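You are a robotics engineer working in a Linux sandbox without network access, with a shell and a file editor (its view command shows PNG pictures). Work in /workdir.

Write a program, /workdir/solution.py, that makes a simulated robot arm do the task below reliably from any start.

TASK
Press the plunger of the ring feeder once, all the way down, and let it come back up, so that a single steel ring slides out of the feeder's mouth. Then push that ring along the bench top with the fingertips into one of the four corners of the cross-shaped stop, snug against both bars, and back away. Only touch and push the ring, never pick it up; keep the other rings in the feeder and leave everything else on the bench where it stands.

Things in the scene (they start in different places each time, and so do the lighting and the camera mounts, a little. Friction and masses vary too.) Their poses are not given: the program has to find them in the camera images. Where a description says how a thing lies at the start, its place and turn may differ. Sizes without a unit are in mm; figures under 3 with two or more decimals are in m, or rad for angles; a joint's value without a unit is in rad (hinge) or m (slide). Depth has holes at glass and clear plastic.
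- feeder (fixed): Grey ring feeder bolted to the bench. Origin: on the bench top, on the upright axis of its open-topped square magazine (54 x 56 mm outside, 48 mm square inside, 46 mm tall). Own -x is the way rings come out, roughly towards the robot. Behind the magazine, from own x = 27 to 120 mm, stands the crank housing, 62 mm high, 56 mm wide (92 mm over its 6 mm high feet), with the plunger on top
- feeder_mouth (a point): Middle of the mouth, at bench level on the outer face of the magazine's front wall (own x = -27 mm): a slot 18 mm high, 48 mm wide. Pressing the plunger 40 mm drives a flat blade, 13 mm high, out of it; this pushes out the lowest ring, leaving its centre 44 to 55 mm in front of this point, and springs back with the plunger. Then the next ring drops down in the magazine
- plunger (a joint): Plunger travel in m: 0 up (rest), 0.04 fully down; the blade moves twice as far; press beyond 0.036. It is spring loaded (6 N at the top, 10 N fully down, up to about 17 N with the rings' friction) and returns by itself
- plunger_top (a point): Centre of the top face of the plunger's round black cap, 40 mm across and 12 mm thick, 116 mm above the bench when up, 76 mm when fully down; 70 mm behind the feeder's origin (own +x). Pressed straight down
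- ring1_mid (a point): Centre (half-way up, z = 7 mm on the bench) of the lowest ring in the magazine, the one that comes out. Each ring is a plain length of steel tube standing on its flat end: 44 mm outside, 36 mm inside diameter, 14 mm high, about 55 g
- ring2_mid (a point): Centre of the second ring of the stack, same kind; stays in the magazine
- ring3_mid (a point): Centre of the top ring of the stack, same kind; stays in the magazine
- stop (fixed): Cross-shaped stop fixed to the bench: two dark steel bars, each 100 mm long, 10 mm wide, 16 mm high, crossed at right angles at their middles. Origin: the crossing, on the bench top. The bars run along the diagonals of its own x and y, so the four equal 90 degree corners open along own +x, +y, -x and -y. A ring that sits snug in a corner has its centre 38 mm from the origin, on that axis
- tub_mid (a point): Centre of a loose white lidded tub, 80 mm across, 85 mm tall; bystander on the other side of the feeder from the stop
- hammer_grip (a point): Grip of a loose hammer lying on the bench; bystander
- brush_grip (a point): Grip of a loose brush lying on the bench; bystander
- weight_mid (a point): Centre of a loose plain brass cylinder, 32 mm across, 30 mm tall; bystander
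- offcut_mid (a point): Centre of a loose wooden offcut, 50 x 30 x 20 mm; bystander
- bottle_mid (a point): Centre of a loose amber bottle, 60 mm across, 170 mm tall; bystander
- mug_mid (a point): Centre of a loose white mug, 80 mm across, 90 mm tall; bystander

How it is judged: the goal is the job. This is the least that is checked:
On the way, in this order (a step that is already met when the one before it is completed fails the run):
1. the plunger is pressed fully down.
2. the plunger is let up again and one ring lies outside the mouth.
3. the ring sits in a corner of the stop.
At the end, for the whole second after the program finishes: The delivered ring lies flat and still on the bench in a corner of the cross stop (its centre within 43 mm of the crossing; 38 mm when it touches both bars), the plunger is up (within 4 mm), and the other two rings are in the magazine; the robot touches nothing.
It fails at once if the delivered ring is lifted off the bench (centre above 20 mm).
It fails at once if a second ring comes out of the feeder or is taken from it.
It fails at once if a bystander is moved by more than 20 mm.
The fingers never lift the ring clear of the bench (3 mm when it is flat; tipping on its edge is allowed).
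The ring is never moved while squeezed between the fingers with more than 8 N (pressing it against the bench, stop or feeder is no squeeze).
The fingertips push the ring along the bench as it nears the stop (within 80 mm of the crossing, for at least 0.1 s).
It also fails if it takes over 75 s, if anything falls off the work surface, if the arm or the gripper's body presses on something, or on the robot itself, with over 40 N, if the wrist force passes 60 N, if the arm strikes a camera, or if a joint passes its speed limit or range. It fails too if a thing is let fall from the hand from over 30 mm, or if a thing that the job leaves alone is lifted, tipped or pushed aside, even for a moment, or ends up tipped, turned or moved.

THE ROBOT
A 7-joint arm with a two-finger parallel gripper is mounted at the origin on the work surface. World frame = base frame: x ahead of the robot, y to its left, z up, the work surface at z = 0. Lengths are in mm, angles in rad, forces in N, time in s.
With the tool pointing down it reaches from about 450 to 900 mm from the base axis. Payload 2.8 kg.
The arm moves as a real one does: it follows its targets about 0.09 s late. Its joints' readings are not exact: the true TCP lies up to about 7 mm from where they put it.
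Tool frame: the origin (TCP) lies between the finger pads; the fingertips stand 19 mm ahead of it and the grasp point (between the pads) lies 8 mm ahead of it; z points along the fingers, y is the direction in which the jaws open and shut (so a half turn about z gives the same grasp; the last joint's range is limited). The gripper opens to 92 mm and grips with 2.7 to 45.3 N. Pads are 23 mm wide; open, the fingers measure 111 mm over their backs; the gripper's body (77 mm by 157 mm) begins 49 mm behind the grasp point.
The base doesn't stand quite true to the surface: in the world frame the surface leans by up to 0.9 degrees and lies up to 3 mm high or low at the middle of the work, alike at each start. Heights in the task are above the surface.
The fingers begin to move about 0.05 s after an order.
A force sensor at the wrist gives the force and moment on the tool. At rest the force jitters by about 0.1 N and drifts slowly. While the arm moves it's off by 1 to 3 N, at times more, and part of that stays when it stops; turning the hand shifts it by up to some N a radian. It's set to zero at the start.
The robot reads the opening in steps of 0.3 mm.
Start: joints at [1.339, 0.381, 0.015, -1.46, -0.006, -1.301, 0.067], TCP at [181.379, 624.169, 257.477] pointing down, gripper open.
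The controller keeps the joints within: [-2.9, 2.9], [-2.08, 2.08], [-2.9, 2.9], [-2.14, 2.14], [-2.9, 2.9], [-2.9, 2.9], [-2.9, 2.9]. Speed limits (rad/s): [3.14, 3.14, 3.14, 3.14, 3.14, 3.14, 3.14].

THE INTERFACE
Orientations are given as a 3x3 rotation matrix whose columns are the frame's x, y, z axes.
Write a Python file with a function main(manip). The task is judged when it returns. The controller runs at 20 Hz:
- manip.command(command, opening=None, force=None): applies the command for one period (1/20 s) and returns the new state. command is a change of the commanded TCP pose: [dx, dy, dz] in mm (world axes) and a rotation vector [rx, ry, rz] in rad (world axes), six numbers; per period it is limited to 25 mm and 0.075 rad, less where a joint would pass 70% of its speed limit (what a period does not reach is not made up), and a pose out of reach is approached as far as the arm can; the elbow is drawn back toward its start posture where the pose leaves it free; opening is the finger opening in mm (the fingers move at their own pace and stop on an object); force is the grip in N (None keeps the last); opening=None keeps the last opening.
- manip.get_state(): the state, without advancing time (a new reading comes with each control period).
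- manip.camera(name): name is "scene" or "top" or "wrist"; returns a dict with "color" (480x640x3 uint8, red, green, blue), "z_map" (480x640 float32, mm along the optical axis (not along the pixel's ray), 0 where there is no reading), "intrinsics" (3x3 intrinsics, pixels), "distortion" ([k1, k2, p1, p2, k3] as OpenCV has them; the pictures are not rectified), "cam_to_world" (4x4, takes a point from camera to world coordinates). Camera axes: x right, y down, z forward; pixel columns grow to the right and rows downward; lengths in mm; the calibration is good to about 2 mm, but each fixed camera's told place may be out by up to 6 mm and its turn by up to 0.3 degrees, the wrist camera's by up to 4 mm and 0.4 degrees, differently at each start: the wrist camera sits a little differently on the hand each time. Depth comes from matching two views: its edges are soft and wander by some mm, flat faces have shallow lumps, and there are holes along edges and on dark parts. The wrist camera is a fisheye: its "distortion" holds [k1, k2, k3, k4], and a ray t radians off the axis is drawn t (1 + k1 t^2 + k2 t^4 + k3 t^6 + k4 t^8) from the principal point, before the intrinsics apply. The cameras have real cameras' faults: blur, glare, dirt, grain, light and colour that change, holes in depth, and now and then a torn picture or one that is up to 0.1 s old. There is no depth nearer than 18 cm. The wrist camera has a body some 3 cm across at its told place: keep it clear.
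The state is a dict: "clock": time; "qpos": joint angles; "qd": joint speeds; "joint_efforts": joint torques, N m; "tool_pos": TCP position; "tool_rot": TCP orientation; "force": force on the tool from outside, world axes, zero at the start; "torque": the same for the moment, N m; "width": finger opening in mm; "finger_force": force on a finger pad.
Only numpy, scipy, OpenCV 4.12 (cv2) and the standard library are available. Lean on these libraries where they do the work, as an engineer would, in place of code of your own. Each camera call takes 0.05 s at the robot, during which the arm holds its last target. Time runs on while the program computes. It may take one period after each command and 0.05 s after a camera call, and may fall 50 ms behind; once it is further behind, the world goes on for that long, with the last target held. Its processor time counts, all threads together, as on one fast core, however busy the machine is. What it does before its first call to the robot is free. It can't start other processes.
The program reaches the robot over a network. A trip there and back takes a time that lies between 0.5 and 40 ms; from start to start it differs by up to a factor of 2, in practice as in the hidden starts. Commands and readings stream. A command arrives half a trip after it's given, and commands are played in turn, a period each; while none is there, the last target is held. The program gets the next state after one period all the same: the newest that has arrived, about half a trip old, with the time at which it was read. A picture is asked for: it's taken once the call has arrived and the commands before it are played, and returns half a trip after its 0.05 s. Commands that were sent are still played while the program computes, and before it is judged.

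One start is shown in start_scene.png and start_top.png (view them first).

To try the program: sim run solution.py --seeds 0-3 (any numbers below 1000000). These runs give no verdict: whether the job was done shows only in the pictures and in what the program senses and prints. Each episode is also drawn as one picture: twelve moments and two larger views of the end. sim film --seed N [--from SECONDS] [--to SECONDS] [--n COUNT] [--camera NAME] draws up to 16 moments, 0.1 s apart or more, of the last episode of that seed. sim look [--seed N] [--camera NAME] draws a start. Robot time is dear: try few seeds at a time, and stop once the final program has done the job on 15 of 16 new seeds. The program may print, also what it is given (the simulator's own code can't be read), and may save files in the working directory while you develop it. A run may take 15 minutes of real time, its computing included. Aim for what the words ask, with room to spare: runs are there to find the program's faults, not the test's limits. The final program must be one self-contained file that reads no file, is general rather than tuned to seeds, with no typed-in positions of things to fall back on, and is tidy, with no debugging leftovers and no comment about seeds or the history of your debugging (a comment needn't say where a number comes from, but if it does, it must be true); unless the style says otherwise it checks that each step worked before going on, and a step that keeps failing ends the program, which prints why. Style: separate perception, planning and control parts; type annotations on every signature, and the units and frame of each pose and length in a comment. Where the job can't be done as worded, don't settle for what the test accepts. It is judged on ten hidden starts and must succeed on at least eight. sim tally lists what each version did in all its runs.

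View /workdir/start_scene.png

View /workdir/start_top.png

```bash
cd /workdir; ls -la; sim --help; sim run --help; sim look --help; sim film --help; nproc; python3 -V; python3 -c "import matplotlib"
```

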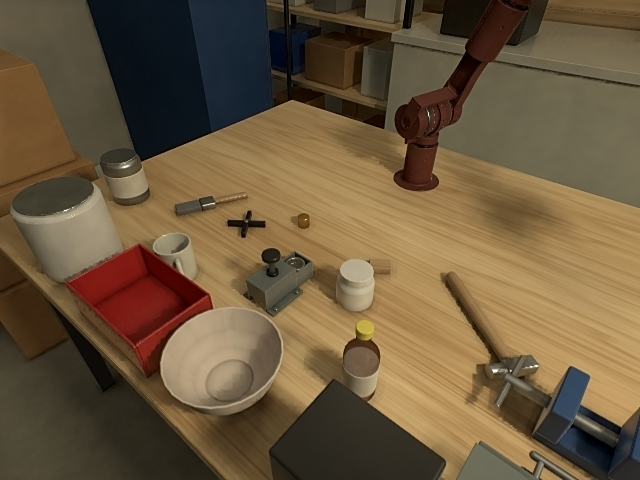

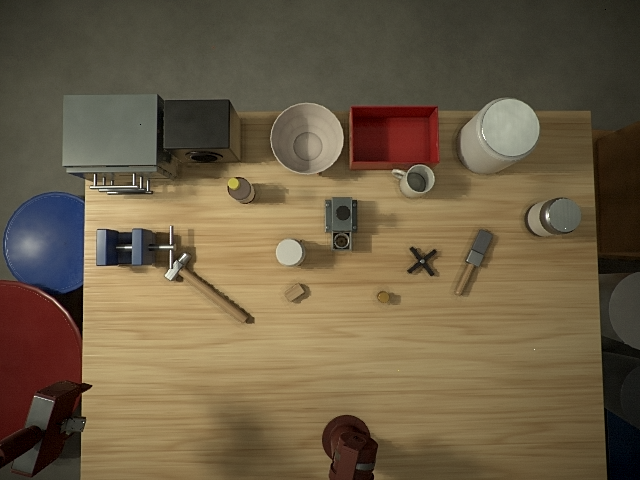

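```text
total 772
drwxr-xr-x  3 agent agent   4096 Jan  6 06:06 .
drwxr-xr-x 23 root  root    4096 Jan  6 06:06 ..
drwxr-xr-x  2 agent agent   4096 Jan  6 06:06 pics
-rw-r--r--  1 agent agent 385263 Jan  1  1970 start_scene.png
-rw-r--r--  1 agent agent 387091 Jan  1  1970 start_top.png
usage: sim [-h] {run,look,film,tally} ...

positional arguments:
  {run,look,film,tally}

options:
  -h, --help            show this help message and exit
usage: sim run [-h] [--seeds SEEDS] [--film] program

positional arguments:
  program

options:
  -h, --help     show this help message and exit
  --seeds SEEDS
  --film
usage: sim look [-h] [--seed SEED] [--camera CAMERA]

options:
  -h, --help       show this help message and exit
  --seed SEED
  --camera CAMERA
usage: sim film [-h] [--seed SEED] [--from START] [--to STOP] [--n N]
                [--camera CAMERA]

options:
  -h, --help       show this help message and exit
  --seed SEED
  --from START
  --to STOP
  --n N
  --camera CAMERA
4
Python 3.13.15
Traceback (most recent call last):
  File "<string>", line 1, in <module>
    import matplotlib
ModuleNotFoundError: No module named 'matplotlib'
```

```bash
cd /workdir; for s in 1 2 3 4 5 6; do sim look --seed $s --camera top; done; sim look --seed 1 --camera wrist; ls pics; sim tally
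```

```text
picture: /workdir/pics/look_1.png
picture: /workdir/pics/look_2.png
picture: /workdir/pics/look_3.png
picture: /workdir/pics/look_4.png
picture: /workdir/pics/look_5.png
picture: /workdir/pics/look_6.png
picture: /workdir/pics/look_7.png
look_1.png
look_2.png
look_3.png
look_4.png
look_5.png
look_6.png
look_7.png
no runs yet
```

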